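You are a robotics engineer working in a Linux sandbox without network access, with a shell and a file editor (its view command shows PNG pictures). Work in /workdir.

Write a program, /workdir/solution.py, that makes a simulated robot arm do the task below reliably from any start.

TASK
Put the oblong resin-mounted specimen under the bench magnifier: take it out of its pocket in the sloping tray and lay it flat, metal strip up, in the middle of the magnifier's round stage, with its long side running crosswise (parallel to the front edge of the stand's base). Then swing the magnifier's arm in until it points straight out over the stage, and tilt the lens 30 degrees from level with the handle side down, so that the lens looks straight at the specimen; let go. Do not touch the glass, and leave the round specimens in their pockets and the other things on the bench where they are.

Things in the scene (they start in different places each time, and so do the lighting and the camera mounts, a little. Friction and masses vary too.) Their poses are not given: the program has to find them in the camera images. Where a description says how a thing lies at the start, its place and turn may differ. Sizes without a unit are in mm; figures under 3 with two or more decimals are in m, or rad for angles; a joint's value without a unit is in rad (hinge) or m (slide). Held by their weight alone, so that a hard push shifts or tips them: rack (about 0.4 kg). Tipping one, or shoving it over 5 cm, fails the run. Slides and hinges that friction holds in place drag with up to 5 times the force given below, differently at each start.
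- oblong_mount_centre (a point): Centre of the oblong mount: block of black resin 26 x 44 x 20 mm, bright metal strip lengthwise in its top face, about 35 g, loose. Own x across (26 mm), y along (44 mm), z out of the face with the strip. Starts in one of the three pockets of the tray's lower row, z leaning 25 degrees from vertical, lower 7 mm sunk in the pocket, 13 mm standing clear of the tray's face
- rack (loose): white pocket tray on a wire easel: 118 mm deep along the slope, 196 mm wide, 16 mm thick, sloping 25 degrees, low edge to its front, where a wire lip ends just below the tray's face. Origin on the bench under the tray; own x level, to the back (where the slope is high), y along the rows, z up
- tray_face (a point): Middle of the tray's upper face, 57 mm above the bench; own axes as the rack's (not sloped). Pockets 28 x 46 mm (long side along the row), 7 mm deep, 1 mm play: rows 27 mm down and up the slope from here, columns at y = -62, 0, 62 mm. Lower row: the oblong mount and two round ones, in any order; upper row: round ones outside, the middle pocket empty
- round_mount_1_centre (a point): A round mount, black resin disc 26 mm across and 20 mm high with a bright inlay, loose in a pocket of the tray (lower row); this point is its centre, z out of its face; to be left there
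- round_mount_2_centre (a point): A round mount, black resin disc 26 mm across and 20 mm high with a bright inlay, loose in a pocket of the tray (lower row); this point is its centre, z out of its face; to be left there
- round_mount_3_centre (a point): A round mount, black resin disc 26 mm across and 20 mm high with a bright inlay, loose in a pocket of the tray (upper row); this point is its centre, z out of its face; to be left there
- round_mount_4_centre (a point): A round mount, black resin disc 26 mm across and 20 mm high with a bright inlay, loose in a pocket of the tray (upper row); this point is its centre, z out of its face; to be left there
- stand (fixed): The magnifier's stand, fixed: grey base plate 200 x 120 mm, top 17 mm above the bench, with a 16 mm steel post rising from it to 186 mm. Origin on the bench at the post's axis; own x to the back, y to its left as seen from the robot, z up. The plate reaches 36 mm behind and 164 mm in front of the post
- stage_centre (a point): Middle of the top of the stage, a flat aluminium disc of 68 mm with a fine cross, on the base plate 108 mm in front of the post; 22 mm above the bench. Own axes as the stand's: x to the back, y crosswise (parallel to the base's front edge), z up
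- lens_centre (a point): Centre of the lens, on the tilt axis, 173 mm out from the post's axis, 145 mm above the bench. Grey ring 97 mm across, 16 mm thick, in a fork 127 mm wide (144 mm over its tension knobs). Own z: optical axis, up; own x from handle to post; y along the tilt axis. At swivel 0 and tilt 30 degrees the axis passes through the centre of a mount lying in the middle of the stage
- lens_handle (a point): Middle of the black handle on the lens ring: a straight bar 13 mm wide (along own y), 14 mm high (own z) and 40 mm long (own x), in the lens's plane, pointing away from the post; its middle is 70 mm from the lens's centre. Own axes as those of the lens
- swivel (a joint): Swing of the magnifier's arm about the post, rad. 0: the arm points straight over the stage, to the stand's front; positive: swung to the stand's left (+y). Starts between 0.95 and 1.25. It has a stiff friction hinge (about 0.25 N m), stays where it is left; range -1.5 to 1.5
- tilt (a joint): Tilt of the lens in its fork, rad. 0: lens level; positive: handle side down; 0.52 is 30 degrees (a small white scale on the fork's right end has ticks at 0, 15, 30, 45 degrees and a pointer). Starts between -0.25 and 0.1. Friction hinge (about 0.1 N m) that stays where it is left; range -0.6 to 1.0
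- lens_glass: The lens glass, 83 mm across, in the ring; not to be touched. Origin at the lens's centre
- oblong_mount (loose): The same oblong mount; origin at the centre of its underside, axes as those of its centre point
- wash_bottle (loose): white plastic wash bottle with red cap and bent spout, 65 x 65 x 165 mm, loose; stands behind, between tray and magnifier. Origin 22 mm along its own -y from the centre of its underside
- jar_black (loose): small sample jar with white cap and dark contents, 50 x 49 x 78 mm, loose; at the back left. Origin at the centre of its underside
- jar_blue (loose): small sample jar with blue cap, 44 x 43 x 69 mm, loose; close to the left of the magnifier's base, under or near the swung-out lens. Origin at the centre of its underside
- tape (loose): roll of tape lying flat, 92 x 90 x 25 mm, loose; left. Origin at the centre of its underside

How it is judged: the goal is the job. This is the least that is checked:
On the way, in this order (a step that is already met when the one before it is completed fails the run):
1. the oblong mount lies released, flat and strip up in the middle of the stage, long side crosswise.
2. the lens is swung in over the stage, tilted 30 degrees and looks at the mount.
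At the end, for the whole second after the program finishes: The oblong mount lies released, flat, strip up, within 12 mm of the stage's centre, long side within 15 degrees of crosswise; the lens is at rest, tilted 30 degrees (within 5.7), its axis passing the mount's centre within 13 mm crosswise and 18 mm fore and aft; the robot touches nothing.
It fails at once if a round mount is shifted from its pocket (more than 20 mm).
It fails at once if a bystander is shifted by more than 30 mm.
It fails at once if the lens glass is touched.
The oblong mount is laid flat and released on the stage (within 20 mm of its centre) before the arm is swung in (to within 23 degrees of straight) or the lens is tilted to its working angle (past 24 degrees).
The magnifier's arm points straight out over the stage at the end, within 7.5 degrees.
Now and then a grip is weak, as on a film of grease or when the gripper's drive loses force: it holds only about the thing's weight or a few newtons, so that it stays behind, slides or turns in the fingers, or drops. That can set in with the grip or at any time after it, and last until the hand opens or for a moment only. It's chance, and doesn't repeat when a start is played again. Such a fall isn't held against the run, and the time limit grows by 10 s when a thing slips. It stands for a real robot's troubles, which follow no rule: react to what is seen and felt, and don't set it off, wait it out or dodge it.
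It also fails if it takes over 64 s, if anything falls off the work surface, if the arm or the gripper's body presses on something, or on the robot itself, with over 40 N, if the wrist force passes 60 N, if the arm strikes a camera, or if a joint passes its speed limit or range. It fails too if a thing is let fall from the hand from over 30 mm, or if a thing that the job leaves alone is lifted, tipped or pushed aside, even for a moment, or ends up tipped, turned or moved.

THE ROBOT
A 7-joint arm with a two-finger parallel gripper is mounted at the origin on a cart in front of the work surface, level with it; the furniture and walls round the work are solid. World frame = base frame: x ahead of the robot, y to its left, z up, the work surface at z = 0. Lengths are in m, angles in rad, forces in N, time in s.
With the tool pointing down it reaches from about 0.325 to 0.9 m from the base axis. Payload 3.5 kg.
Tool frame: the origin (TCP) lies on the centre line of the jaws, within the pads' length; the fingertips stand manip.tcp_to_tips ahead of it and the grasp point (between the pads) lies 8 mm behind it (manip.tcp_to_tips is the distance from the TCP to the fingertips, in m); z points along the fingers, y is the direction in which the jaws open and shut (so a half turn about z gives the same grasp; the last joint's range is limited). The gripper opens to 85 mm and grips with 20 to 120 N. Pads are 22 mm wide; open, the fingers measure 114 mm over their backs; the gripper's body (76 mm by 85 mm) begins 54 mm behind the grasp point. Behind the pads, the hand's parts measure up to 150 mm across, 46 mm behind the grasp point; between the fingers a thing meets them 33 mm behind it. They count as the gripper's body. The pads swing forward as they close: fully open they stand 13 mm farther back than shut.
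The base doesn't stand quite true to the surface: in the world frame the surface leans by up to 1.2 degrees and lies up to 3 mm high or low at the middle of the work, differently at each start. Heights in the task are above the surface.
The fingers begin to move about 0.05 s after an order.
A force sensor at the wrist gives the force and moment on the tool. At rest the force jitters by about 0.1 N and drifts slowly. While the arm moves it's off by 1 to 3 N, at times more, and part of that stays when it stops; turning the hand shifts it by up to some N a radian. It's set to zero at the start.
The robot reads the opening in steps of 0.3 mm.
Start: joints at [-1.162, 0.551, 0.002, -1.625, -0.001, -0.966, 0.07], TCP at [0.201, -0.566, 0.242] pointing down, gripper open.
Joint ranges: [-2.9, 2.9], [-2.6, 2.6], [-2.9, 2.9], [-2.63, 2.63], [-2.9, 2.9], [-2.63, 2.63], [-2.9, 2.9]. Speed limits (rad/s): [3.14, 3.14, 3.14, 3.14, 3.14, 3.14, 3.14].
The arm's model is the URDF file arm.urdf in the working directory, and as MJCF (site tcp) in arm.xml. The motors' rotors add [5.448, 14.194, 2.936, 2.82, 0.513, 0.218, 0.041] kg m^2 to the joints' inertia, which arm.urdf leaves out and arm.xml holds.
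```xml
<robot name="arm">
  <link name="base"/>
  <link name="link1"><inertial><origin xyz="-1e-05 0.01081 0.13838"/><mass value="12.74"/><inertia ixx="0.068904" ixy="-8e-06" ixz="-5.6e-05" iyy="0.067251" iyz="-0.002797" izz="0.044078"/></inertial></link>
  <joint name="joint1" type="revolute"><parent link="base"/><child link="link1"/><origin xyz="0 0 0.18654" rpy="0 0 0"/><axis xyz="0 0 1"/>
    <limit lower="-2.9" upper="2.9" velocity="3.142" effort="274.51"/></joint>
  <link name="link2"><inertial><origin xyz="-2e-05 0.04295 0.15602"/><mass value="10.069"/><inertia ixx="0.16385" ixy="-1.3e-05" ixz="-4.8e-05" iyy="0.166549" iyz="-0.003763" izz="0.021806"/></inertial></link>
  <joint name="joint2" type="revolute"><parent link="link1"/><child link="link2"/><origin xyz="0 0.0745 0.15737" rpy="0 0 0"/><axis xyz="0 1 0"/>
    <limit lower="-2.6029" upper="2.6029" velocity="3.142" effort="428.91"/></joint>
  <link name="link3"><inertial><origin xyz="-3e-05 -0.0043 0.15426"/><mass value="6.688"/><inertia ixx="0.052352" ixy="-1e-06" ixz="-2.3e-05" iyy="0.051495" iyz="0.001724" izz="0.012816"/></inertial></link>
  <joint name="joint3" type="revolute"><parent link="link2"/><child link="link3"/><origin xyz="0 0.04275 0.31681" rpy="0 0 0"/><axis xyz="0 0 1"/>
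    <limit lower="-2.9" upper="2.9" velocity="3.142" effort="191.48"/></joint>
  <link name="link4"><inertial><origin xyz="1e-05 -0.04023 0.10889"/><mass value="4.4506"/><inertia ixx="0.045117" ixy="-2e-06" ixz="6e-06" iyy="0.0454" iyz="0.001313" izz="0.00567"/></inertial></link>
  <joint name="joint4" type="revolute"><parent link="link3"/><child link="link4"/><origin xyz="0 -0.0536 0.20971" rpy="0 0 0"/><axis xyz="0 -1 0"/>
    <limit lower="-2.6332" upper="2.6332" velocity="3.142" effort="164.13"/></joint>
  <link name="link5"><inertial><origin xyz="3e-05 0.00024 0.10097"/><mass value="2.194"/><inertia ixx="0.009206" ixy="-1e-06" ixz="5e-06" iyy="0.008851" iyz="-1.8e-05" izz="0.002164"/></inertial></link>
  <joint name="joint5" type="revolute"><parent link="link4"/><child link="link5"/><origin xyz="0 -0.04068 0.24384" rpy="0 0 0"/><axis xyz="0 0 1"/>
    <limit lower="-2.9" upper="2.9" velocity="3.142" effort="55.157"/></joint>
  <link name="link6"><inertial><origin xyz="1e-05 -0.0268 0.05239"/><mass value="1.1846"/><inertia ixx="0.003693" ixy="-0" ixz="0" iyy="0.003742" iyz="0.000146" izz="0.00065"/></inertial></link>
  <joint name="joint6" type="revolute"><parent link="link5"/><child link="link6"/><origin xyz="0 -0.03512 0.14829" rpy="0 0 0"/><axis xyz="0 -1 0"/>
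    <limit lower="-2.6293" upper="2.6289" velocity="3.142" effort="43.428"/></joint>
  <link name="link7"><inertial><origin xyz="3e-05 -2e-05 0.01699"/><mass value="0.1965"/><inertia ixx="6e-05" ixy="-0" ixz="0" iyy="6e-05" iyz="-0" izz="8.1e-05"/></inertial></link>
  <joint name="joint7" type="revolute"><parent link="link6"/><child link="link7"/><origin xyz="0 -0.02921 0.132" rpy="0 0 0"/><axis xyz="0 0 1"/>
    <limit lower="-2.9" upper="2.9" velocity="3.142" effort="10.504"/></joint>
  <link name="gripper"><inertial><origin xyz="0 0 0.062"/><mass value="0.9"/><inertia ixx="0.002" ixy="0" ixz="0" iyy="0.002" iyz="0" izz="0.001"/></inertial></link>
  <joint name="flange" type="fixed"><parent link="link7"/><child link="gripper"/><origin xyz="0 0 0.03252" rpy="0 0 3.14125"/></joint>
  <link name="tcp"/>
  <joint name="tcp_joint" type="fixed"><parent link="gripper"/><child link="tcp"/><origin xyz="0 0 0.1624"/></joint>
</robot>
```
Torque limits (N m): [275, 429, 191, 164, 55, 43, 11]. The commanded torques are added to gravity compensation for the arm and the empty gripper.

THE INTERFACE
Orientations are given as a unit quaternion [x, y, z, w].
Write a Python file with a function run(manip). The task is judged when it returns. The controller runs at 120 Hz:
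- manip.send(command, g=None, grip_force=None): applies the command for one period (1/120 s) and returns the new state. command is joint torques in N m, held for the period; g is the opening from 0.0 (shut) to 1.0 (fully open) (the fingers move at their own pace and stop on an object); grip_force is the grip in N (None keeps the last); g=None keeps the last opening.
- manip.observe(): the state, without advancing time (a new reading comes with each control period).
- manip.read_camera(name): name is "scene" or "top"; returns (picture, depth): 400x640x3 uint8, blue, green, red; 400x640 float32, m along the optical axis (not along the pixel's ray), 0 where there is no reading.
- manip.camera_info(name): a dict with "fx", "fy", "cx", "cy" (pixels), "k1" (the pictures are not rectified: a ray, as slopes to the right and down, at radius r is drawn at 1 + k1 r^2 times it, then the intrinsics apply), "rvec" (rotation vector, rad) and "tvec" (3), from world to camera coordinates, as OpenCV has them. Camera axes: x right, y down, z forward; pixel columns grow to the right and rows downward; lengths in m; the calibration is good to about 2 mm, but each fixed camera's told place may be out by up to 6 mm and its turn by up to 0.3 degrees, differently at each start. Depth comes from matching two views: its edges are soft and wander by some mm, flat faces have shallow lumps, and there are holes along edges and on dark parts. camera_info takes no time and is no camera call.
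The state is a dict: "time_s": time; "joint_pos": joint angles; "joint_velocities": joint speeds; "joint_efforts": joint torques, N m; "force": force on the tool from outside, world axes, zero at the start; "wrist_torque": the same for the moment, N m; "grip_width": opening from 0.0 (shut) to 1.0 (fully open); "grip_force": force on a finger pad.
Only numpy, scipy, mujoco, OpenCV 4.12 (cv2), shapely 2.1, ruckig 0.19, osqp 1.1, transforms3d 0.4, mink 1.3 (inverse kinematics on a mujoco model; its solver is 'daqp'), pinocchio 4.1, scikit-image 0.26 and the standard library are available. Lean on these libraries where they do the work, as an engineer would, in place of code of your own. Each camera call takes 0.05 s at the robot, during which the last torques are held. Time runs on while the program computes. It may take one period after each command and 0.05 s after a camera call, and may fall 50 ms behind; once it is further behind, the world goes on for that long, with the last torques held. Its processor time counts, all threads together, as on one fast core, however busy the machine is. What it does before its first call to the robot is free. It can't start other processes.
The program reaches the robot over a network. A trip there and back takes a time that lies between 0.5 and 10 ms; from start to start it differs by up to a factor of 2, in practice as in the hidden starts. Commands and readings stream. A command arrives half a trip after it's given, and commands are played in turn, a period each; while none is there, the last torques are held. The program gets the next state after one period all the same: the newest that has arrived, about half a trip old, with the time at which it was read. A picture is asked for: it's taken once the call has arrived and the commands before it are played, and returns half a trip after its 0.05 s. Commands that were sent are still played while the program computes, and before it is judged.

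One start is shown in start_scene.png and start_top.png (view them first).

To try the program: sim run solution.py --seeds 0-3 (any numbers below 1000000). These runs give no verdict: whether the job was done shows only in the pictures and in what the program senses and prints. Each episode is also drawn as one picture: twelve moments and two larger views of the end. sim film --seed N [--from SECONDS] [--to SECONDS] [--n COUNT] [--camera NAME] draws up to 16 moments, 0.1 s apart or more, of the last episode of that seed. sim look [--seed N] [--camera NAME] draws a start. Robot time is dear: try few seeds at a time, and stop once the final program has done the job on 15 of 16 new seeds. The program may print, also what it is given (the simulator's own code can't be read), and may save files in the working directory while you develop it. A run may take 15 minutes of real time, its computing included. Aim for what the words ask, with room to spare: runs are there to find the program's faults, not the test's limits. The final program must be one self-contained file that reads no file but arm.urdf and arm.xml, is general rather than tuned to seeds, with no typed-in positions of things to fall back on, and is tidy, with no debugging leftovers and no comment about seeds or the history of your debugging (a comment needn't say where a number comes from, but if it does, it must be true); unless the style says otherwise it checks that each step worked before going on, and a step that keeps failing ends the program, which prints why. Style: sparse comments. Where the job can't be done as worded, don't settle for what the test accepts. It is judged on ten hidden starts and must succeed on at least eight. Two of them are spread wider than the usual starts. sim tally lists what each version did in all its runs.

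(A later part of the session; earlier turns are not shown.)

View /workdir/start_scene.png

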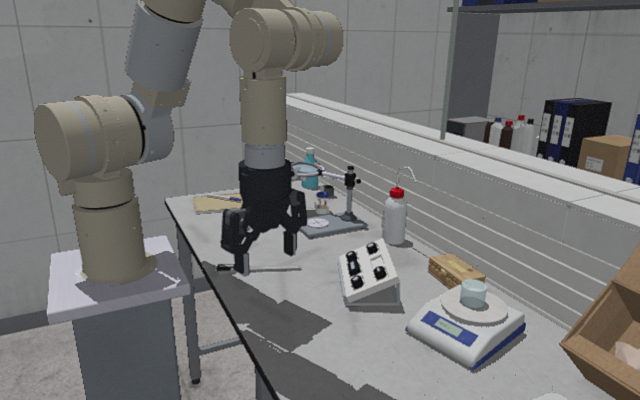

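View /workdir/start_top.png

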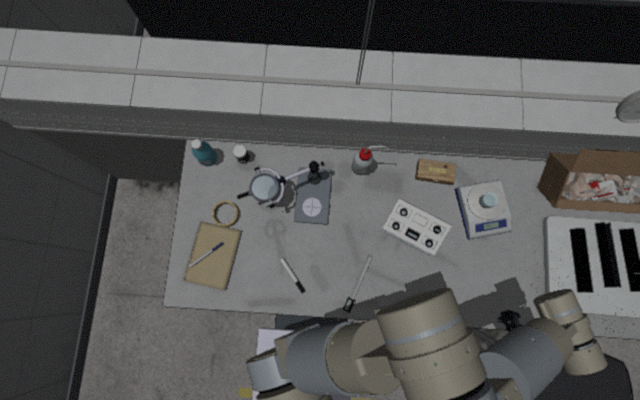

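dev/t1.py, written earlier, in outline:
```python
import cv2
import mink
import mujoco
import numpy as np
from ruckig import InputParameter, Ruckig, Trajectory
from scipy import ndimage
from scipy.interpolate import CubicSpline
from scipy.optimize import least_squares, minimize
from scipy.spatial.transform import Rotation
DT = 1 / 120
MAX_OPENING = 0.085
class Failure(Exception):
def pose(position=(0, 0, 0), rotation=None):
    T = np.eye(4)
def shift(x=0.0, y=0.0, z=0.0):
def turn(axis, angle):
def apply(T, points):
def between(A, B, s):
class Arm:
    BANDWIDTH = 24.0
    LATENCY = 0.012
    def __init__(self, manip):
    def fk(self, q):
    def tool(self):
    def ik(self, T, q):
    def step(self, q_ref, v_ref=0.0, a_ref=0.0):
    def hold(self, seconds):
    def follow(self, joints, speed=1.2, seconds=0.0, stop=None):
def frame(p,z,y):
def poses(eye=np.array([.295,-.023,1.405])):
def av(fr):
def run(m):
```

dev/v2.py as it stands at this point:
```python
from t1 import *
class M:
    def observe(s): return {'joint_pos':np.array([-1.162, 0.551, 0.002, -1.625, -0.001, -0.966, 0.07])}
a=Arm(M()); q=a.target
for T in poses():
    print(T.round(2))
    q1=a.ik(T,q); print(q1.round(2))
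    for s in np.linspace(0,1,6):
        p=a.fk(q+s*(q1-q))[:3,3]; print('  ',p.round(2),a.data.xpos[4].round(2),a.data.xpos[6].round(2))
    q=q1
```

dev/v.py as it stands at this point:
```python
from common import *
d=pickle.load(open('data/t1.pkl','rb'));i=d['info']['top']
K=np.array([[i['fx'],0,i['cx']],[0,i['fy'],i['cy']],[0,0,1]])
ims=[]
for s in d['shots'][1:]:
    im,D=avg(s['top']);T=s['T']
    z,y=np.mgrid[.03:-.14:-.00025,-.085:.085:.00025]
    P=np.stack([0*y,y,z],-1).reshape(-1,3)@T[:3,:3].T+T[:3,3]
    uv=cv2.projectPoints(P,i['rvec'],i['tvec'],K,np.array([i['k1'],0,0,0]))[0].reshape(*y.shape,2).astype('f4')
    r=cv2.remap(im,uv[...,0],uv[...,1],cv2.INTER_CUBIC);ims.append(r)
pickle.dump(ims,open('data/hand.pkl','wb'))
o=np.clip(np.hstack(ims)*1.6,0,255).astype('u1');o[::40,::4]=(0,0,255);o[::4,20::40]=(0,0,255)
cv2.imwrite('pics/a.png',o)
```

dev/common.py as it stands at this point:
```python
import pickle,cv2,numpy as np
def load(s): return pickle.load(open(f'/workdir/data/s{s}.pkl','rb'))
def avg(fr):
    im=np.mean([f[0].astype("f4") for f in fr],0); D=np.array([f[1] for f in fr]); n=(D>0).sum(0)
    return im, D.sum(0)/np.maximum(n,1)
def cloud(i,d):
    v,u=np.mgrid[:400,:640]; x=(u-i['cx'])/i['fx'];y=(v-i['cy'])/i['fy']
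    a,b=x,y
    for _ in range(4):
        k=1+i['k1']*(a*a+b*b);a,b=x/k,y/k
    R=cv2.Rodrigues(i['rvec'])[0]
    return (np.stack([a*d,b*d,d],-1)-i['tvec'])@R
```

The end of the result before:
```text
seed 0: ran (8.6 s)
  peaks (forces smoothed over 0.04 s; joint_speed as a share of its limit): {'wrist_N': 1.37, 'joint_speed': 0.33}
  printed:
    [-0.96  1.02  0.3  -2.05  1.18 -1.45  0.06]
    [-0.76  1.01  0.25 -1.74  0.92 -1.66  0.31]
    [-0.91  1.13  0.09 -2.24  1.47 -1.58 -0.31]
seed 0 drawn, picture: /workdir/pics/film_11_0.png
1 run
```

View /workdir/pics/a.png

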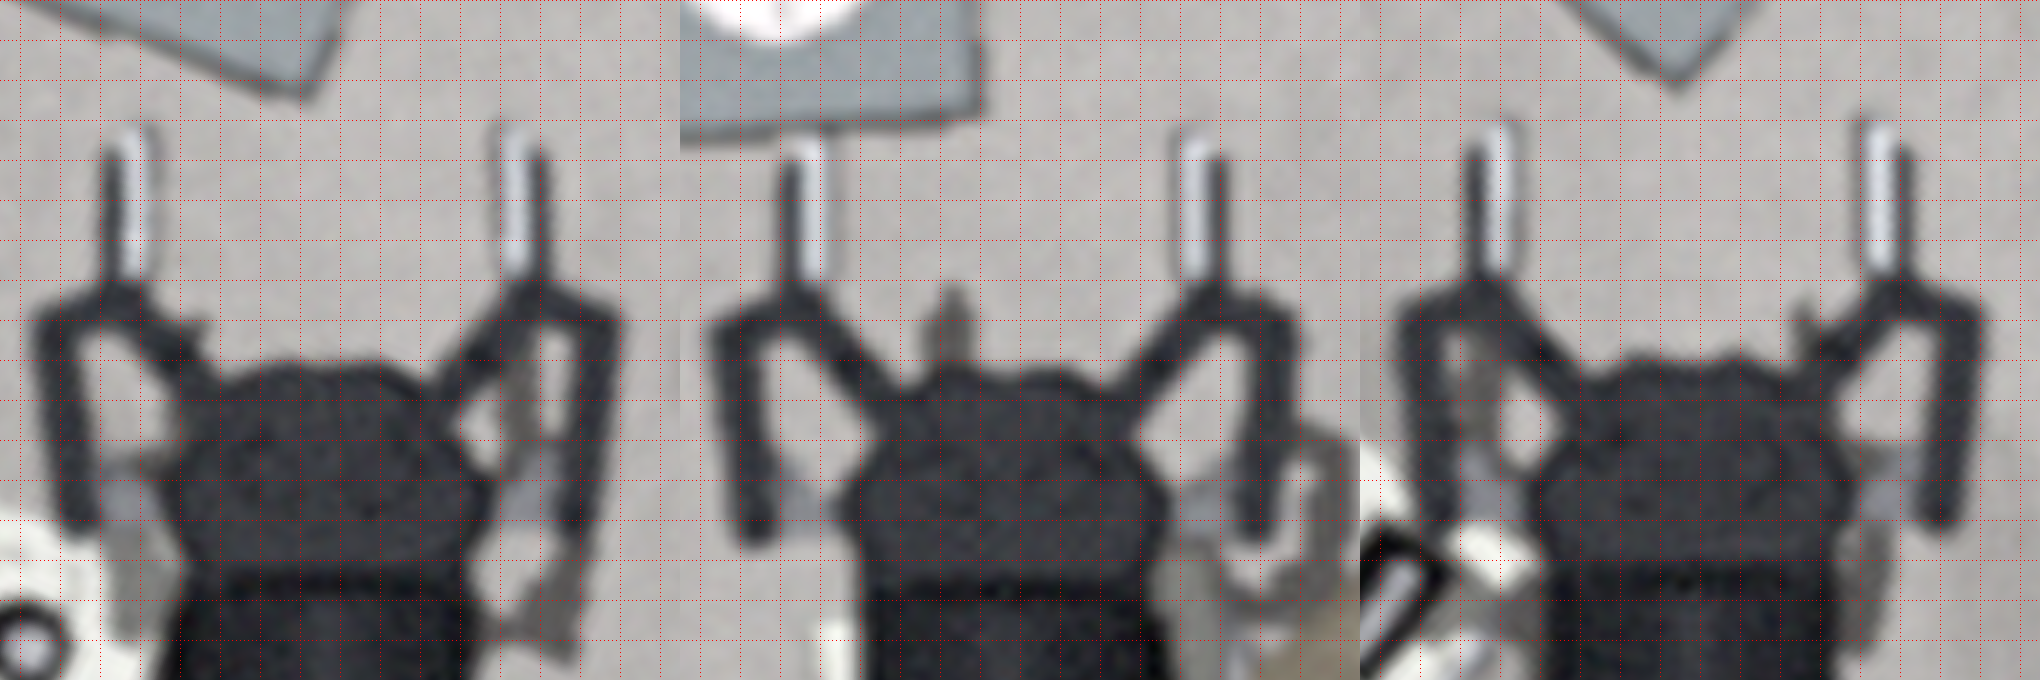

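```bash
cd /workdir; cat > dev/head.py <<'E'
"""Lay the oblong mount on the magnifier's stage, swing the lens in and tilt it.

Things are found with the top camera, in a frame laid on the bench. That frame is
tied to the robot by looking at the hand (sideways) and by touch (height).
"""
import itertools

import cv2
import mink
import mujoco
import numpy as np
import shapely
from ruckig import InputParameter, Ruckig, Trajectory
from scipy import ndimage
from scipy.interpolate import CubicSpline
from scipy.optimize import least_squares
from scipy.spatial.transform import Rotation

DT = 1 / 120
MAX_OPENING = 0.085

MOUNT = np.array([0.026, 0.044, 0.020])
POCKET_DEPTH = 0.007
TRAY = (0.118, 0.196)
TRAY_HEIGHT = 0.057
TRAY_SLOPE = np.radians(25)
ROW, COLUMN = 0.027, 0.062
PLATE_HEIGHT, STAGE_HEIGHT, LENS_HEIGHT = 0.017, 0.022, 0.145
STAGE_REACH, LENS_REACH = 0.108, 0.173
HANDLE = np.array([0.040, 0.013, 0.014])
HANDLE_REACH = 0.070
WORKING_TILT = np.radians(30)


class Failure(Exception):
    pass


def pose(position=(0, 0, 0), rotation=None):
    T = np.eye(4)
    T[:3, 3] = position
    if rotation is not None:
        T[:3, :3] = rotation
    return T


def shift(x=0.0, y=0.0, z=0.0):
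    return pose((x, y, z))


def turn(axis, angle):
    return pose(rotation=cv2.Rodrigues(np.eye(3)['xyz'.index(axis)] * angle)[0])


def apply(T, points):
    return np.asarray(points) @ T[:3, :3].T + T[:3, 3]


def unit(vector):
    return vector / np.linalg.norm(vector)


def heading(T):
    return np.arctan2(T[1, 0], T[0, 0])


def wrap(angle, period=2 * np.pi):
    return (angle + period / 2) % period - period / 2


def degrees(limit, step):
    return np.radians(np.arange(-limit, limit + step / 2, step))


def between(A, B, s):
    spin = Rotation.from_matrix(B[:3, :3] @ A[:3, :3].T).as_rotvec()
    return pose(A[:3, 3] + s * (B[:3, 3] - A[:3, 3]), cv2.Rodrigues(s * spin)[0] @ A[:3, :3])


def box(size):
    return np.array(list(itertools.product((-0.5, 0.5), repeat=3))) * size


def cylinder(diameter, height):
    angles = np.linspace(0, 2 * np.pi, 32, endpoint=False)
    return np.array([(diameter * np.cos(a), diameter * np.sin(a), z) for a in angles for z in (-height, height)]) / 2


def fit_plane(points, scale=0.002):
    """Robust (dz/dx, dz/dy, z at the origin)."""
    A = np.c_[points[:, :2], np.ones(len(points))]
    start = [0, 0, np.median(points[:, 2])]
    return least_squares(lambda c: A @ c - points[:, 2], start, lambda c: A, loss='cauchy', f_scale=scale).x


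def lens_pose(stand, swivel, tilt):
    return stand @ turn('z', -swivel) @ shift(-LENS_REACH, 0, LENS_HEIGHT) @ turn('y', -tilt)


E
cat > dev/vision.py <<'E'
class Camera:
    """The top camera, posed in the bench frame once `level` has been called."""

    WORK_MIDDLE = np.array([0.55, -0.05, 0.0])

    def __init__(self, info):
        self.info = info
        self.pose = np.linalg.inv(pose(info['tvec'], cv2.Rodrigues(np.asarray(info['rvec'], float))[0]))
        matrix = np.array([[info['fx'], 0, info['cx']], [0, info['fy'], info['cy']], [0, 0, 1]])
        pixels = np.mgrid[:400, :640][::-1].reshape(2, -1).T.astype(float)
        slopes = cv2.undistortPoints(pixels[:, None], matrix, np.array([info['k1'], 0, 0, 0]))
        self.rays = np.dstack([slopes.reshape(400, 640, 2), np.ones((400, 640))])

    @property
    def eye(self):
        return self.pose[:3, 3]

    def project(self, points):
        local = apply(np.linalg.inv(self.pose), points)
        slopes = local[..., :2] / local[..., 2:]
        slopes *= 1 + self.info['k1'] * (slopes ** 2).sum(-1, keepdims=True)
        return slopes * (self.info['fx'], self.info['fy']) + (self.info['cx'], self.info['cy'])

    def level(self, view):
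        """Move into the bench frame and return that frame's rough pose in the world."""
        points = view.points()[::3, ::3].reshape(-1, 3) - self.WORK_MIDDLE
        near = (np.abs(points) < (0.25, 0.45, 0.03)).all(1)
        dx, dy, z = fit_plane(points[near])
        bench = shift(*self.WORK_MIDDLE) @ turn('y', -dx) @ turn('x', dy) @ shift(*-self.WORK_MIDDLE)
        self.pose = np.linalg.inv(bench) @ shift(z=-z) @ self.pose
        return bench


class View:
    """Several frames of a still scene, averaged."""

    def __init__(self, camera, frames):
        self.camera = camera
        self.colour = sum(picture.astype(np.float32) for picture, _ in frames) / len(frames)
        self.shade = np.log(self.colour.mean(2) + 20)
        readings = sum((depth > 0).astype(np.float32) for _, depth in frames)
        self.depth = sum(depth for _, depth in frames) / np.where(readings > 0, readings, np.nan)

    def points(self):
        return apply(self.camera.pose, self.camera.rays * self.depth[..., None])

    def sample(self, image, plane, reach, cell):
        """The image drawn onto a plane's x-y grid, indexed [x, y], with the origin in the middle."""
        count = int(np.ceil(reach / cell))
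        x, y = np.mgrid[-count:count + 1, -count:count + 1] * cell
        pixels = self.camera.project(apply(plane, np.dstack([x, y, 0 * x]))).astype(np.float32)
        return cv2.remap(image, pixels, None, cv2.INTER_CUBIC, borderMode=cv2.BORDER_REPLICATE)

    def silhouette(self, plane, corners):
        """Outline, on the plane, of a convex solid given in the plane's frame."""
        eye = apply(np.linalg.inv(plane), self.camera.eye)
        flat = eye + (corners - eye) * eye[2] / (eye[2] - corners[:, 2:])
        return shapely.MultiPoint(flat[:, :2]).convex_hull

    def match(self, plane, outlines, reach, angles=(0.0,), cell=0.0005):
        """Slide and turn outlines over the plane until they sit on edges; returns the pose and a score up to 1.

        `outlines` holds (shape, polarity): 1 if darker than its surroundings, -1 if brighter, 0 if either.
        """
        probes, polarity = [], []
        for shape, sign in outlines:
            for ring in shapely.get_rings(shapely.orient_polygons(shape)):
                along = np.arange(0, ring.length, 0.004)
                a, b = (shapely.get_coordinates(shapely.line_interpolate_point(ring, (along + d) % ring.length))
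                        for d in (-0.0005, 0.0005))
                outward = (b - a)[:, ::-1] * (1, -1) / np.linalg.norm(b - a, axis=1, keepdims=True)
                probes.append([(a + b) / 2 + side * 0.002 * outward for side in (1, -1)])
                polarity += [sign] * len(along)
        probes, polarity = np.concatenate(probes, 1), np.array(polarity, np.float32)[:, None, None]
        slide = round(reach / cell)
        image = self.sample(self.shade, plane, np.linalg.norm(probes, axis=2).max() + reach + 2 * cell, cell)
        windows = np.lib.stride_tricks.sliding_window_view(image, (2 * slide + 1,) * 2)
        best = (None, -np.inf)
        for angle in angles:
            cells = np.rint(probes @ turn('z', angle)[:2, :2].T / cell).astype(int) + len(image) // 2 - slide
            step = np.tanh((windows[tuple(cells[0].T)] - windows[tuple(cells[1].T)]) / 0.7)
            score = np.where(polarity == 0, np.abs(step), polarity * step).mean(0)
            if score.max() > best[1]:
                x, y = (np.array(np.unravel_index(score.argmax(), score.shape)) - slide) * cell
                best = plane @ shift(x, y) @ turn('z', angle), float(score.max())
        return best


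class HeightMap:
    """Heights above the bench within the arm's working area, indexed [x, y]."""

    CELL = 0.004
    CORNER = np.array([0.22, -0.62])
    SHAPE = (145, 290)

    def __init__(self, view):
        points = view.points().reshape(-1, 3)
        points = points[points[:, 2] < 0.25]
        cells = np.rint((points[:, :2] - self.CORNER) / self.CELL).astype(int)
        inside = ((cells >= 0) & (cells < self.SHAPE)).all(1)
        heights = np.full(self.SHAPE, -1.0)
        np.maximum.at(heights, tuple(cells[inside].T), points[inside, 2])
        nearest = ndimage.distance_transform_edt(heights < -0.05, return_distances=False, return_indices=True)
        self.heights = heights[tuple(nearest)].astype(np.float32)
        self.xy = np.dstack(np.indices(self.SHAPE)) * self.CELL + self.CORNER


def find_hand(view, tool):
    """Where the open hand, shown face-on, is seen relative to the tool pose it is thought to have."""
    linkage = shapely.LineString([(-0.1015, 0.0615), (-0.0530, 0.0690), (-0.0455, 0.0520), (-0.0710, 0.0265)])
    half = [linkage.buffer(0.005, 2), shapely.box(-0.045, 0.0505, -0.008, 0.0565),
            shapely.Polygon([(-0.062, 0), (-0.062, 0.018), (-0.072, 0.031), (-0.095, 0.041), (-0.112, 0.036), (-0.112, 0)])]
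    shape = shapely.union_all(half + [shapely.transform(part, lambda p: p * (1, -1)) for part in half])
    plane = tool @ turn('y', -np.pi / 2)
    seen, score = view.match(plane, [(shape, 1)], 0.022, cell=0.001)
    seen, score = view.match(seen, [(shape, 1)], 0.002, cell=0.0004)
    return seen[:3, 3], score


def find_tray(view, ground):
    """The frame of the tray's sloping face, and the pose of the oblong mount's centre."""
    x, y = np.mgrid[-32:33, -32:33] * ground.CELL
    heights = np.clip(ground.heights, 0, 0.1)
    half_depth, half_width = TRAY[0] / 2 * np.cos(TRAY_SLOPE), TRAY[1] / 2
    best = (np.inf, None)
    for yaw in np.radians(np.arange(-120, 121, 4)):
        u, v = x * np.cos(yaw) + y * np.sin(yaw), y * np.cos(yaw) - x * np.sin(yaw)
        beyond = np.maximum(np.abs(u) - half_depth, np.abs(v) - half_width)
        template = np.where(beyond < 0, TRAY_HEIGHT + u * np.tan(TRAY_SLOPE), 0).astype(np.float32)
        mask = (beyond < 0.016).astype(np.float32)
        cost = cv2.matchTemplate(heights, template, cv2.TM_SQDIFF, mask=mask) / mask.sum()
        i, j = np.unravel_index(cost.argmin(), cost.shape)
        if cost[i, j] < best[0]:
            best = cost[i, j], shift(*ground.xy[i + 32, j + 32], TRAY_HEIGHT) @ turn('z', yaw)
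    rack = best[1]

    proud = MOUNT[2] - POCKET_DEPTH
    oblong, disc = box([*MOUNT[:2], proud]), cylinder(MOUNT[0], proud)
    pockets = np.array([(-ROW, -COLUMN), (-ROW, 0), (-ROW, COLUMN), (ROW, -COLUMN), (ROW, COLUMN)])

    def seek(pocket, solid, reach):
        plane = rack @ turn('y', -TRAY_SLOPE) @ shift(*pocket, proud / 2)
        return view.match(plane, [(view.silhouette(plane, solid), 1)], reach)

    evidence = [seek(p, oblong, 0.012)[1] - seek(p, disc, 0.016)[1] for p in pockets[:3]]
    index = int(np.argmax(evidence))
    for _ in range(2):
        found = [seek(p, oblong if i == index else disc, 0.016) for i, p in enumerate(pockets)]
        centres = np.array([T[:3, 3] for T, _ in found])
        # Round mounts can slide along their pockets, so only their rows count.
        weights = np.array([(1, i == index) for i in range(len(pockets))])

        def moved(c):
            return rack @ shift(c[0], c[1]) @ turn('z', c[2])

        def misfit(c):
            local = apply(np.linalg.inv(moved(c) @ turn('y', -TRAY_SLOPE)), centres)
            return (weights * (local[:, :2] - pockets)).ravel()

        fit = least_squares(misfit, np.zeros(3))
        rack = moved(fit.x)
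    DBG('tray', best[0] ** .5, evidence, [s for _, s in found], fit.fun[::2] * 1e3)
    if evidence[index] < 0.1 or min(score for _, score in found) < 0.25 or np.abs(fit.fun).max() > 0.003:
        raise Failure('the tray and its mounts are not recognised')
    face = rack @ turn('y', -TRAY_SLOPE)
    x, y, _ = apply(np.linalg.inv(face), centres[index])
    return face, face @ shift(x, y, MOUNT[2] / 2 - POCKET_DEPTH)


def find_stand(view, ground):
    """The stand's frame and a rough swivel angle."""
    raised = np.abs(ground.heights - LENS_HEIGHT - 0.005) < 0.03
    lens = ground.xy[np.unravel_index(ndimage.distance_transform_edt(raised).argmax(), raised.shape)]
    parts, _ = ndimage.label(ndimage.binary_dilation(ground.heights > 0.105, iterations=2))
    distance = np.linalg.norm(ground.xy - lens, axis=2)
    magnifier = parts == parts.flat[distance.argmin()]
    knob = magnifier & (np.abs(distance - LENS_REACH) < 0.025) & (ground.heights > 0.17)
    if not knob.any():
        raise Failure("the magnifier's post is not seen")
    post = np.median(ground.xy[knob], 0)
    arm_yaw = np.arctan2(*(post - lens)[::-1])

    disc = shapely.Point(0, 0).buffer(0.034)
    guess = shift(*post, STAGE_HEIGHT) @ turn('z', arm_yaw + 1.1) @ shift(-STAGE_REACH)
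    stage, contrast = view.match(guess, [(disc, -1)], 0.05, cell=0.001)
    stage = shift(*stage[:3, 3]) @ turn('z', np.arctan2(*(post - stage[:2, 3])[::-1]))
    plate = box([0.200, 0.120, 0]) + (STAGE_REACH - 0.064, 0, PLATE_HEIGHT - STAGE_HEIGHT)
    stage, contrast = view.match(stage, [(disc, -1)], 0.003, cell=0.0003)
    turned, s2 = view.match(stage, [(view.silhouette(stage, plate), 0)], 0.0015, degrees(6, 0.25))
    stand = pose(stage[:3, 3], turned[:3, :3]) @ shift(STAGE_REACH, 0, -STAGE_HEIGHT)
    DBG('stand', contrast, s2, (stand[:2, 3] - post) * 1e3, (turned - stage)[:2, 3] * 1e3)
    if contrast < 0.1 or np.linalg.norm(stand[:2, 3] - post) > 0.012:
        raise Failure("the magnifier's stage is not recognised")
    return stand


def find_lens(view, stand):
    """Swivel, tilt and the pose of the handle's middle."""
    points = apply(np.linalg.inv(stand), view.points().reshape(-1, 3))
    points = points[(np.abs(points[:, 2] - LENS_HEIGHT) < 0.045) & (np.hypot(*points[:, :2].T) < 0.25)]
    swivels = np.arange(-0.6, 1.51, 0.015)
    centres = LENS_REACH * np.c_[-np.cos(swivels), np.sin(swivels)]
    cover = (np.linalg.norm(points[:, None, :2] - centres, axis=2) < 0.048).sum(0)
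    if cover.max() < 300:
        raise Failure('the lens is not seen')
    swivel = swivels[cover > 0.9 * cover.max()].mean()
    for _ in range(2):
        level = lens_pose(stand, swivel, 0)
        local = apply(np.linalg.inv(level) @ stand, points)
        slope = fit_plane(local[np.hypot(*local[:, :2].T) < 0.036], 0.01)
        tilt = np.arctan(slope[0])
        ring = apply(turn('y', -tilt), cylinder(0.097, 0.016))
        bar = apply(turn('y', -tilt) @ shift(-HANDLE_REACH), box(HANDLE))
        seen, score = view.match(level, [(view.silhouette(level, ring), 0), (view.silhouette(level, bar), 1)], 0.008)
        x, y, _ = apply(np.linalg.inv(stand), seen[:3, 3])
        swivel = np.arctan2(y, -x)
    DBG('lens', swivel, np.degrees(np.arctan(slope[:2])), (np.hypot(x, y) - LENS_REACH) * 1e3, score)
    return swivel, tilt


E
cat > dev/dbg.py <<'E'
def DBG(*a): print(*[x if isinstance(x,str) else np.round(x,3) for x in a])
E
cat > dev/v.py <<'E'
exec(''.join(open('dev/%s.py'%n).read() for n in('head','vision','dbg')))
import pickle,time,sys
d=pickle.load(open('data/t1.pkl','rb'));cam=Camera(d['info']['top']);B=cam.level(View(cam,d['shots'][0]['top']))
A=[];b=[]
for s in d['shots'][1:]:
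    T=np.linalg.inv(B)@s['T'];p,sc=find_hand(View(cam,s['top']),T);e=p-T[:3,3];DBG(e*1e3,sc)
    A.append(np.c_[np.eye(2),T[:2,2]]);b.append(e[:2])
A=np.vstack(A);b=np.hstack(b)*1e3;c=np.linalg.lstsq(A,b,rcond=None)[0];DBG('off,zbias',c,A@c-b)
ims=[]
for s in range(8):
    d=pickle.load(open(f'data/s{s}.pkl','rb'));cam=Camera(d['info']['top']);print('---',s)
    t=time.process_time();v=View(cam,d['top']);cam.level(v);g=HeightMap(v);t1=time.process_time()
    face,m=find_tray(v,g);t2=time.process_time();st=find_stand(v,g);t3=time.process_time();sw,ti=find_lens(v,st)
    DBG('t',np.diff([t,t1,t2,t3,time.process_time()]),'mount',m[:3,3],np.hypot(*m[:2,3]),np.degrees(heading(m)),'stand',st[:2,3],np.degrees(heading(st)))
    im=cv2.resize(np.clip(v.colour*1.5,0,255).astype('u1'),None,fx=4,fy=4,interpolation=cv2.INTER_CUBIC)
    def dr(T,P):
        for u in cam.project(apply(T,P)): cv2.circle(im,tuple(np.rint(u*4+1.5).astype(int).tolist()),1,(0,0,255),-1)
    dr(m,box(MOUNT));dr(face,box([*TRAY,0]));dr(st@shift(-.108,0,.022),cylinder(.068,0));dr(st@shift(-.064,0,.017),box([.2,.12,0]));dr(st,[[0,0,.186]])
    L=lens_pose(st,sw,ti);dr(L@shift(z=.008),cylinder(.097,0));dr(L@shift(-.07),box(HANDLE))
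    ims.append(im[145*4:280*4,200*4:450*4])
cv2.imwrite('pics/a.png',np.vstack([np.hstack(ims[i:i+2]) for i in range(0,8,2)]))
E
OMP_NUM_THREADS=1 OPENBLAS_NUM_THREADS=1 python dev/v.py
```

View /workdir/pics/a.png

```text
[ 2.752 -0.181  0.391] 0.524
[ 2.972 -0.392  0.416] 0.527
[ 2.521 -0.271  0.359] 0.502
off,zbias [ 2.963  0.226 -0.581] [-0.03  -0.121 -0.007  0.037  0.037  0.085]
--- 0
tray 0.017 [-0.486 -0.458  0.159] [0.734 0.731 0.703 0.709 0.728] [-0.25  -0.001  0.25   0.25  -0.25 ]
stand 0.328 0.222 [0.122 3.957] [-1.679 -1.297]
lens 1.08 [-7.416  4.339] -3.0 0.334
t [0.032 0.224 0.083 0.063] mount [ 0.454 -0.16   0.048] 0.481 -9.398 stand [0.668 0.052] -5.071
--- 1
tray 0.018 [ 0.229 -0.406 -0.424] [0.718 0.684 0.7   0.72  0.697] [ 0.249 -0.001 -0.251 -0.249  0.251]
stand 0.309 0.225 [2.201 1.105] [-1.465  0.594]
lens 1.118 [-15.222  -0.855] -5.499 0.315
t [0.035 0.244 0.085 0.061] mount [ 0.401 -0.372  0.048] 0.547 -42.604 stand [0.618 0.025] -3.14
--- 2
tray 0.017 [-0.451 -0.409  0.185] [0.739 0.685 0.717 0.734 0.695] [ 0.05  -0.202  0.55   0.051 -0.449]
stand 0.329 0.205 [0.328 2.336] [-1.447  0.638]
lens 1.002 [ 1.519 -1.921] -7.973 0.309
t [0.032 0.223 0.075 0.059] mount [ 0.479 -0.176  0.049] 0.51 -35.747 stand [ 0.636 -0.006] -4.129
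--- 3
tray 0.018 [-0.513  0.108 -0.462] [0.73  0.713 0.73  0.728 0.71 ] [ 0.125  0.5   -0.125 -0.375 -0.125]
stand 0.274 0.189 [ 1.523 -1.352] [-1.479 -0.247]
lens 1.046 [-12.895   0.175] 4.003 0.311
t [0.037 0.237 0.088 0.06 ] mount [ 0.572 -0.275  0.049] 0.635 -9.27 stand [0.634 0.009] 8.492
--- 4
tray 0.018 [-0.507  0.098 -0.486] [0.743 0.723 0.726 0.728 0.706] [-0.075  0.3   -0.325 -0.075  0.175]
Traceback (most recent call last):
  File "/workdir/dev/v.py", line 13, in <module>
    face,m=find_tray(v,g);t2=time.process_time();st=find_stand(v,g);t3=time.process_time();sw,ti=find_lens(v,st)
           ~~~~~~~~~^^^^^
  File "<string>", line 263, in find_tray
Failure: the tray and its mounts are not recognised
```

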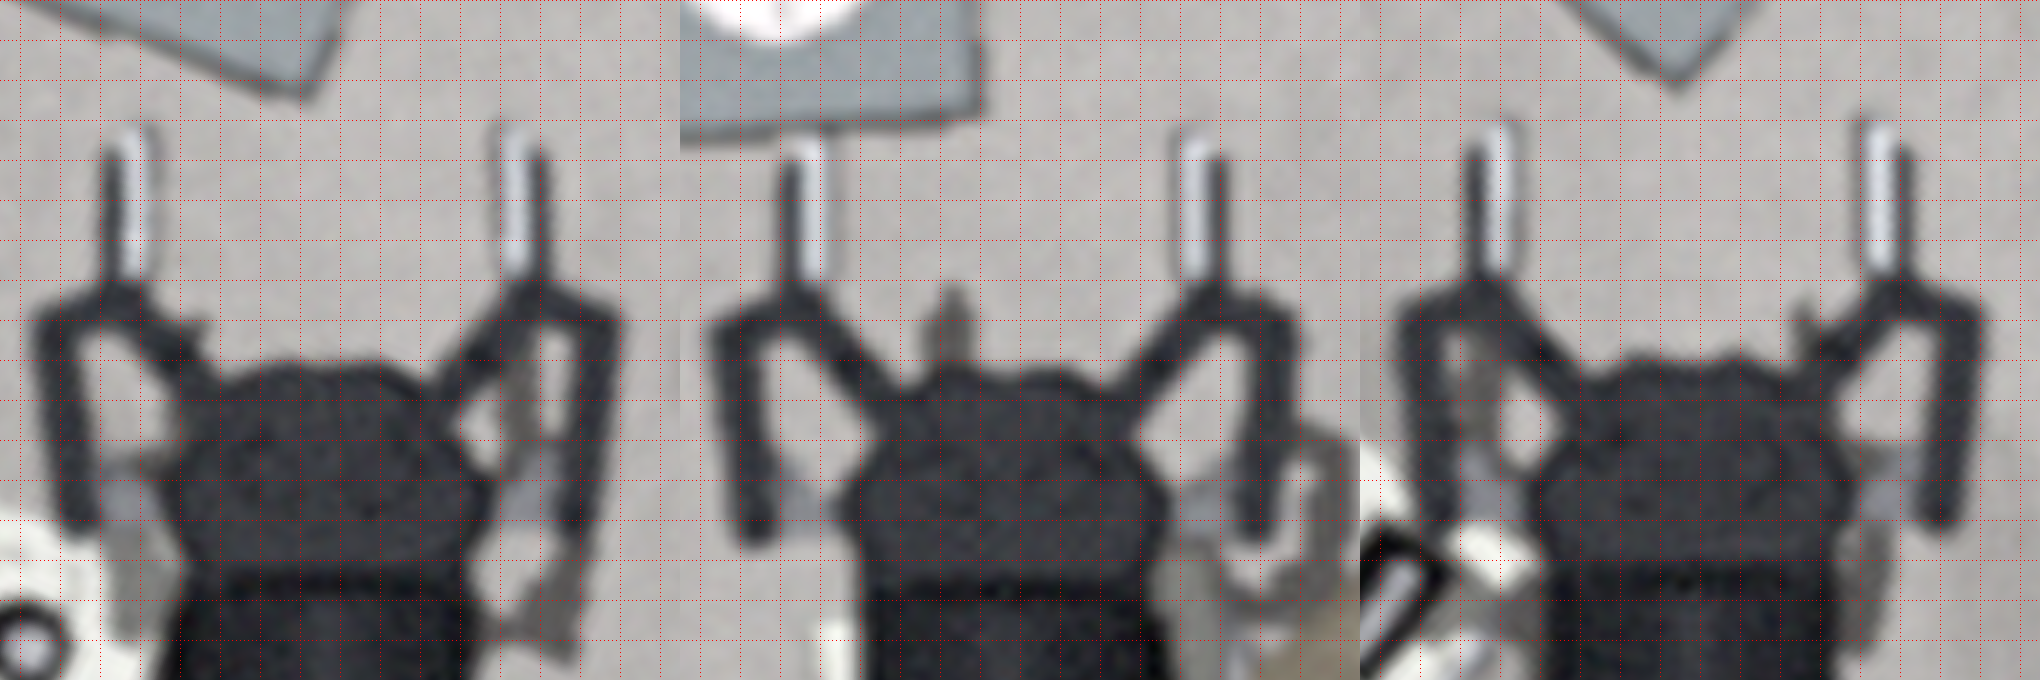

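```bash
cd /workdir; python - <<'E'
s=open('dev/vision.py').read()
s=s.replace("seek(p, oblong, 0.012)[1] - seek(p, disc, 0.016)[1] for","seek(p, oblong, 0.012)[1] for").replace("evidence[index] < 0.1 or min(score for _, score in found) < 0.25","min(score for _, score in found) < 0.35")
s=s.replace("plate = box([0.200, 0.120, 0]) + (STAGE_REACH - 0.064, 0, PLATE_HEIGHT - STAGE_HEIGHT)","plate = box([0.200, 0.120, PLATE_HEIGHT]) + (STAGE_REACH - 0.064, 0, PLATE_HEIGHT / 2 - STAGE_HEIGHT)")
s=s.replace("plane = tool @ turn('y', -np.pi / 2)","plane = tool @ turn('y', -np.pi / 2)").replace("""[(-0.1015, 0.0615), (-0.0530, 0.0690), (-0.0455, 0.0520), (-0.0710, 0.0265)]""","""[(-0.102, 0.0615), (-0.0535, 0.069), (-0.046, 0.052), (-0.0715, 0.0265)]""").replace("(-0.062, 0), (-0.062, 0.018), (-0.072, 0.031)","(-0.0625, 0), (-0.0625, 0.018), (-0.0725, 0.031)")
open('dev/vision.py','w').write(s)
E
OMP_NUM_THREADS=1 OPENBLAS_NUM_THREADS=1 python dev/v.py
```

View /workdir/pics/a.png

```text
[2.918 0.183 0.417] 0.524
[2.971 0.008 0.418] 0.526
[2.8   0.013 0.4  ] 0.5
off,zbias [ 2.963  0.226 -0.181] [-0.03  -0.121 -0.007  0.037  0.037  0.085]
--- 0
tray 0.017 [0.252 0.28  0.706] [0.734 0.731 0.703 0.709 0.728] [-0.25  -0.001  0.25   0.25  -0.25 ]
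stand 0.328 0.238 [0.201 4.896] [-0.687 -1.424]
lens 1.086 [-6.932  4.219] -3.5 0.333
t [0.035 0.216 0.062 0.057] mount [ 0.454 -0.16   0.048] 0.481 -9.398 stand [0.668 0.053] -4.571
--- 1
tray 0.018 [0.729 0.283 0.277] [0.718 0.684 0.7   0.72  0.697] [ 0.249 -0.001 -0.251 -0.249  0.251]
stand 0.309 0.263 [2.201 1.105] [-1.465  0.594]
lens 1.118 [-15.222  -0.855] -5.499 0.315
t [0.032 0.218 0.064 0.058] mount [ 0.401 -0.372  0.048] 0.547 -42.604 stand [0.618 0.025] -3.14
--- 2
tray 0.017 [0.293 0.278 0.735] [0.739 0.685 0.717 0.734 0.695] [ 0.05  -0.202  0.55   0.051 -0.449]
stand 0.329 0.21 [0.328 2.336] [0.047 0.498]
lens 1.002 [ 1.519 -1.921] -7.973 0.309
t [0.031 0.203 0.063 0.053] mount [ 0.479 -0.176  0.049] 0.51 -35.747 stand [ 0.636 -0.006] -4.129
--- 3
tray 0.018 [0.218 0.619 0.272] [0.73  0.713 0.73  0.728 0.71 ] [ 0.125  0.5   -0.125 -0.375 -0.125]
stand 0.274 0.198 [ 1.523 -1.352] [-0.493 -0.082]
lens 1.046 [-12.895   0.175] 4.003 0.311
t [0.035 0.23  0.09  0.064] mount [ 0.572 -0.275  0.049] 0.635 -9.27 stand [0.634 0.009] 8.492
--- 4
tray 0.018 [0.23  0.628 0.246] [0.743 0.723 0.726 0.728 0.706] [-0.075  0.3   -0.325 -0.075  0.175]
stand 0.199 0.199 [0.554 3.258] [-1.152 -1.386]
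lens 1.036 [-2.99   0.445] -1.999 0.321
t [0.035 0.227 0.069 0.06 ] mount [ 0.476 -0.302  0.048] 0.564 -5.271 stand [0.673 0.035] -4.295
--- 5
tray 0.018 [0.747 0.285 0.281] [0.726 0.701 0.731 0.702 0.705] [ 0.225  0.1   -0.025 -0.275 -0.025]
stand 0.303 0.265 [-4.187 -5.73 ] [1.491 0.528]
lens 0.939 [-1.185  1.633] 0.003 0.289
t [0.038 0.223 0.085 0.061] mount [ 0.357 -0.238  0.048] 0.429 -48.766 stand [0.7   0.114] -1.944
--- 6
tray 0.017 [0.237 0.6   0.24 ] [0.612 0.603 0.619 0.584 0.59 ] [-0.1    0.397 -0.101 -0.098 -0.099]
stand 0.198 0.187 [ 0.017 -1.114] [-0.976 -1.024]
lens 1.078 [ 2.403 -1.367] -5.493 0.242
t [0.037 0.24  0.073 0.06 ] mount [ 0.508 -0.224  0.048] 0.555 -24.932 stand [0.598 0.015] 0.621
--- 7
tray 0.018 [0.77  0.31  0.249] [0.762 0.743 0.746 0.712 0.735] [ 0.45   0.199 -0.05  -0.55  -0.049]
stand 0.299 0.212 [-1.06  -0.516] [-0.978 -0.542]
lens 1.183 [4.928 2.818] -3.5 0.352
t [0.037 0.235 0.088 0.065] mount [ 0.41  -0.359  0.048] 0.545 -61.97 stand [0.635 0.059] 2.16
```

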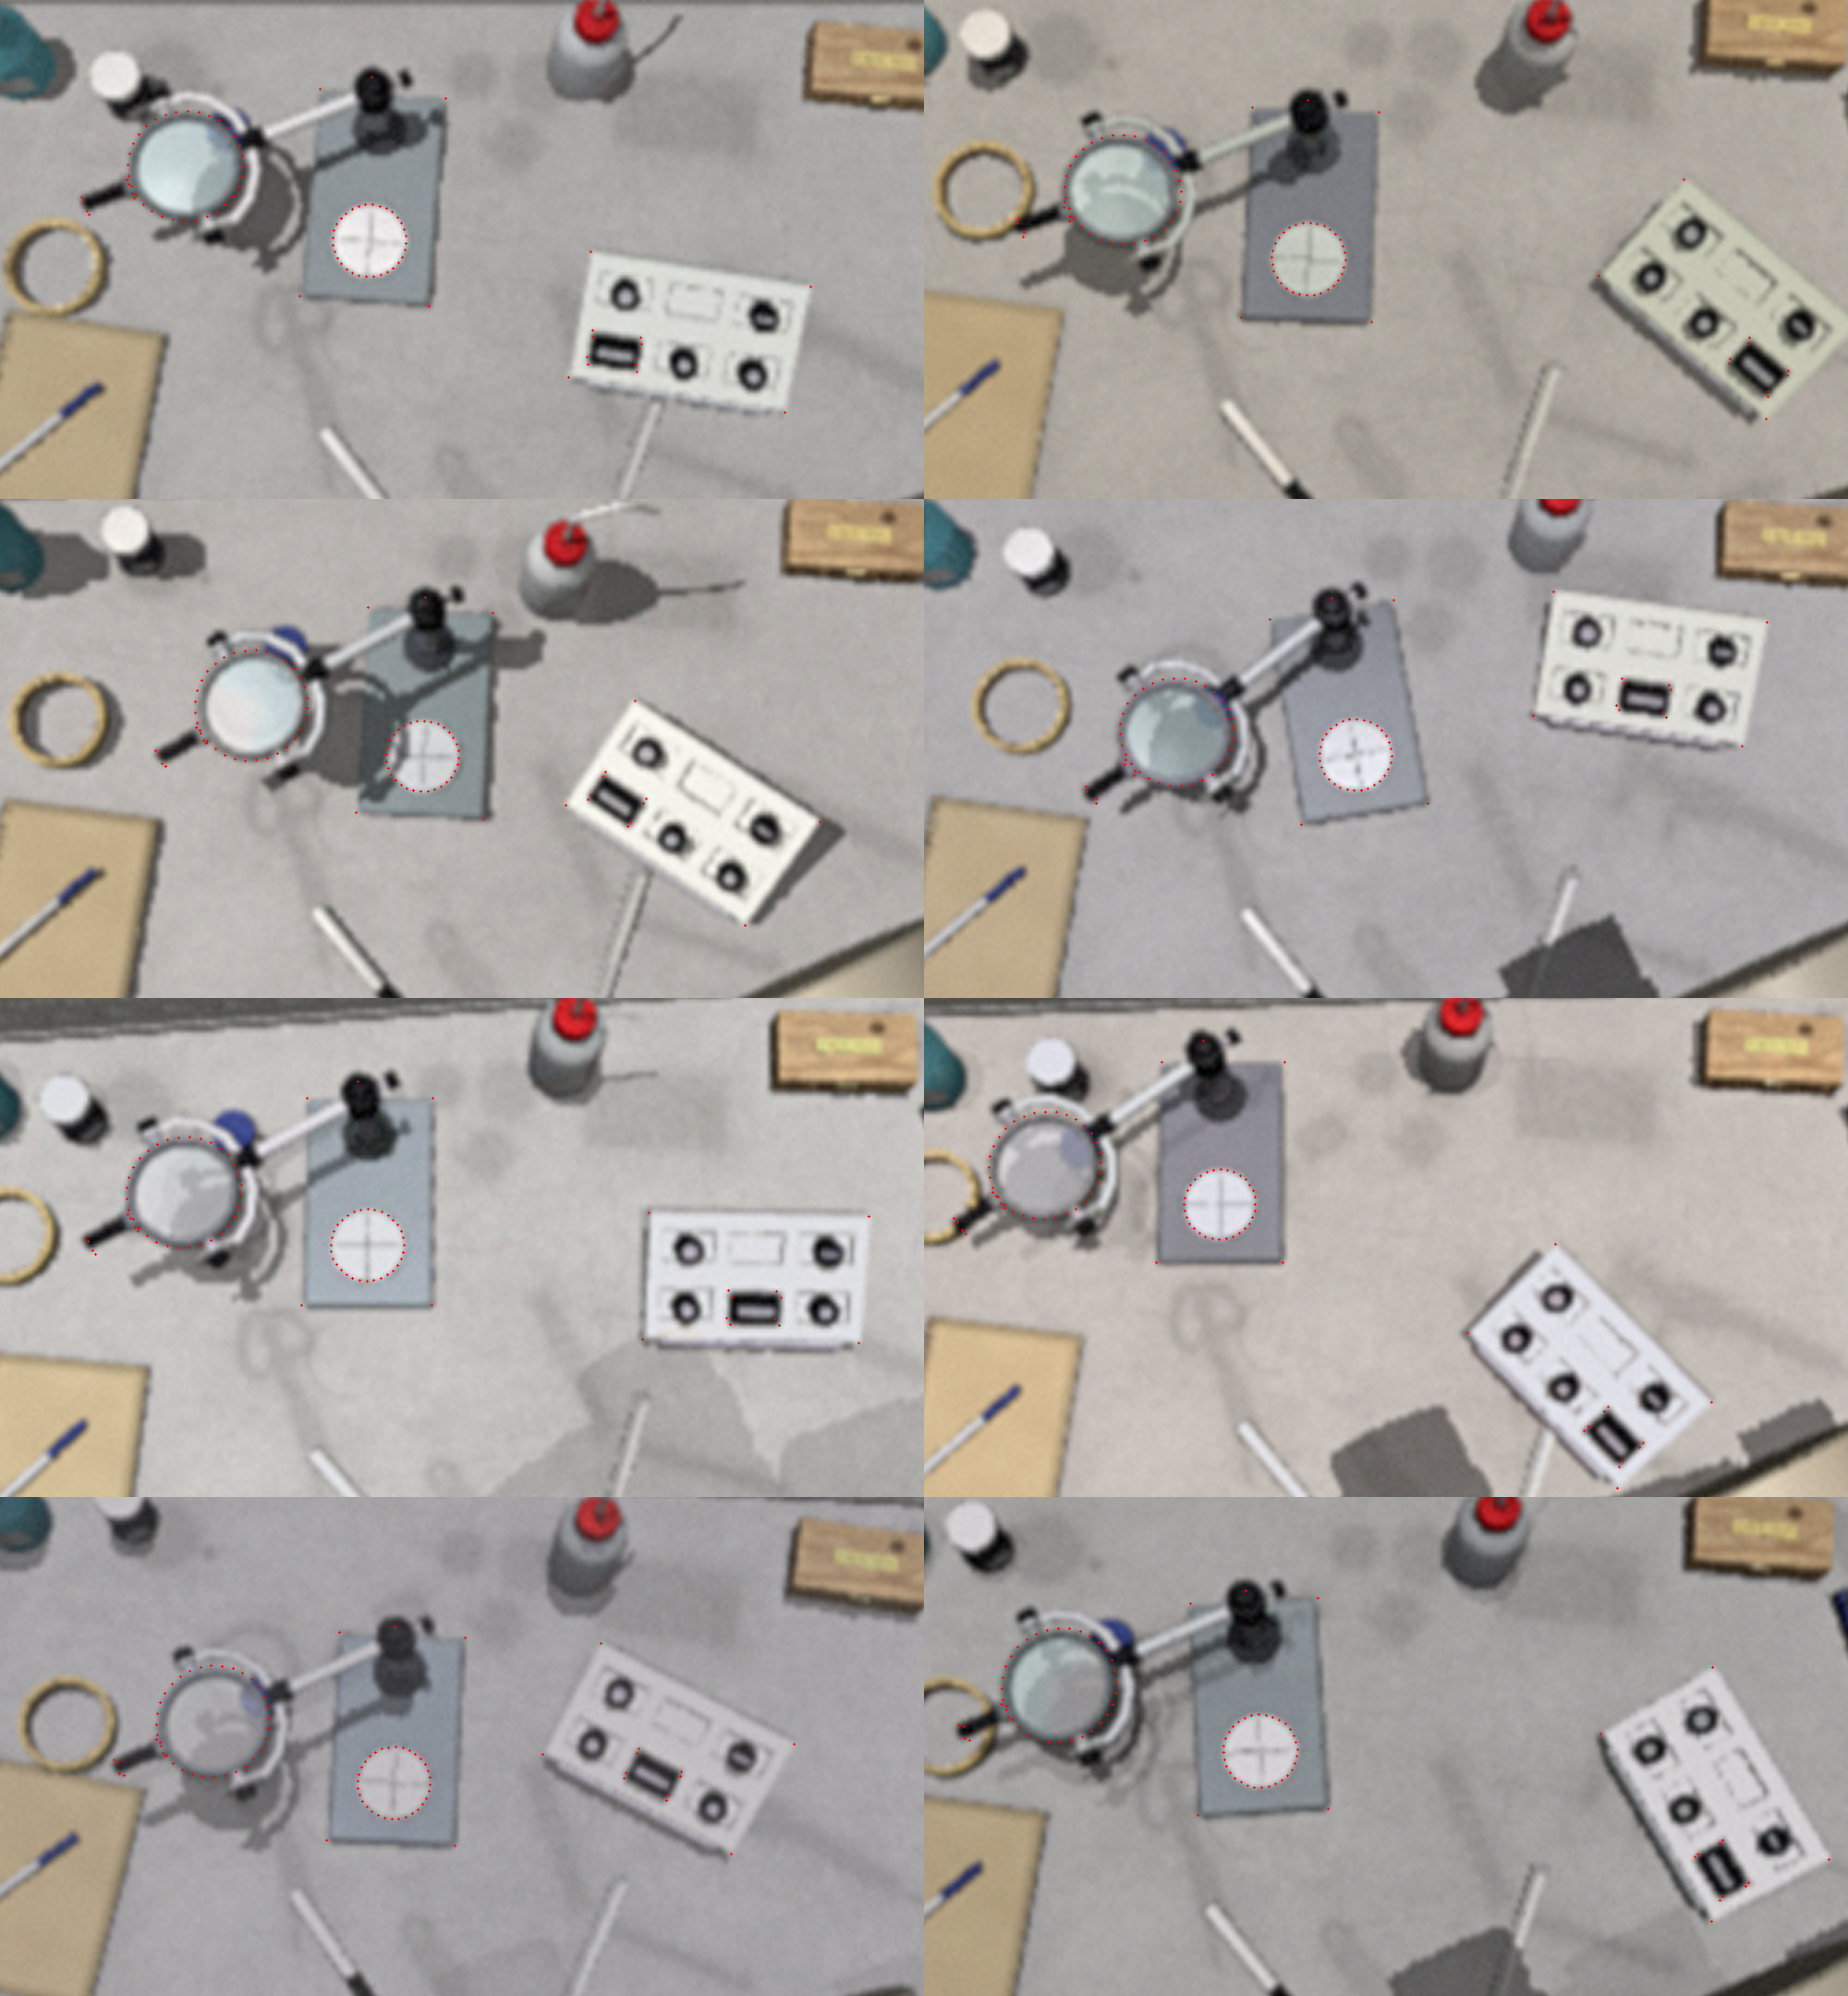

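```bash
cd /workdir; python - <<'E'
s=open('dev/vision.py').read()
s=s.replace("""        ring = apply(turn('y', -tilt), cylinder(0.097, 0.016))
        bar = apply(turn('y', -tilt) @ shift(-HANDLE_REACH), box(HANDLE))
        seen, score = view.match(level, [(view.silhouette(level, ring), 0), (view.silhouette(level, bar), 1)], 0.008)
""","""        ring, glass, bar = (view.silhouette(level, apply(turn('y', -tilt), solid)) for solid in (
            cylinder(0.097, 0.016), cylinder(0.083, 0), box(HANDLE) - (HANDLE_REACH, 0, 0)))
        seen, score = view.match(level, [((ring | bar) - glass, 1)], 0.008)
""")
s=s.replace("    DBG('stand', contrast,","    pl = stand @ shift(z=.16); DBG('knob', (np.linalg.inv(pl) @ view.match(pl, [(shapely.Point(0,0).buffer(.016), 1)], .01)[0])[:2,3]*1e3)\n    DBG('stand', contrast,")
open('dev/vision.py','w').write(s)
E
OMP_NUM_THREADS=1 OPENBLAS_NUM_THREADS=1 python dev/v.py | grep -E "knob|lens|^stand"
cat > dev/v2.py <<'E'
from t1 import *
class M:
    def observe(s): return {'joint_pos':np.array([-1.162, 0.551, 0.002, -1.625, -0.001, -0.966, 0.07])}
a=Arm(M())
for dy in(0,.4,-.4):
 for r in (.46,.43,.41,.39,.37,.35):
  T=turn('z',-.55)@shift(r,0,.048)@turn('z',dy)@turn('y',-.436)@shift(z=.03)@turn('x',np.pi)@turn('z',np.pi/2)
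  try:
    q=a.ik(T,np.array([-.55,.4,0,-2.2,0,-.6,1.5]));a.fk(q);print(dy,r,q.round(2),a.data.xpos[6].round(2))
  except Failure as e: print(dy,r,e)
E
python dev/v2.py
```

```text
knob [-5.5 -1. ]
stand 0.328 0.238 [0.201 4.896] [-0.687 -1.424]
0 0.46 [-0.43  0.64  0.02 -2.5   0.16  0.44  1.54] [ 0.28 -0.14  0.37]
0 0.43 [-0.5   0.62  0.13 -2.58  0.27  0.51  1.44] [ 0.26 -0.12  0.37]
0 0.41 pose out of reach: [ 0.339 -0.208  0.075]
0 0.39 pose out of reach: [ 0.322 -0.197  0.075]
0 0.37 pose out of reach: [ 0.305 -0.187  0.075]
0 0.35 pose out of reach: [ 0.288 -0.176  0.075]
0.4 0.46 [-0.9   0.57  0.4  -2.56  0.09  0.35  1.04] [ 0.26 -0.2   0.38]
0.4 0.43 pose out of reach: [ 0.354 -0.223  0.075]
0.4 0.41 pose out of reach: [ 0.337 -0.212  0.075]
0.4 0.39 pose out of reach: [ 0.32  -0.202  0.075]
0.4 0.37 pose out of reach: [ 0.303 -0.192  0.075]
0.4 0.35 [-0.82  0.76 -0.36 -2.55  2.14 -0.71 -1.51] [ 0.15 -0.19  0.37]
-0.4 0.46 [-0.03  0.76 -0.3  -2.37  0.28  0.31  2.03] [ 0.32 -0.09  0.37]
-0.4 0.43 [-0.05  0.74 -0.24 -2.44  0.37  0.37  1.96] [ 0.3  -0.08  0.37]
-0.4 0.41 [-0.08  0.72 -0.18 -2.49  0.44  0.42  1.89] [ 0.28 -0.07  0.37]
-0.4 0.39 [-0.15  0.68 -0.07 -2.55  0.57  0.48  1.77] [ 0.27 -0.06  0.37]
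-0.4 0.37 pose out of reach: [ 0.308 -0.183  0.075]
-0.4 0.35 pose out of reach: [ 0.291 -0.173  0.075]
Traceback (most recent call last):
  File "/workdir/dev/v.py", line 13, in <module>
    face,m=find_tray(v,g);t2=time.process_time();st=find_stand(v,g);t3=time.process_time();sw,ti=find_lens(v,st)
                                                                                                 ~~~~~~~~~^^^^^^
  File "<string>", line 314, in find_lens
  File "<string>", line 173, in match
ValueError: need at least one array to concatenate
```

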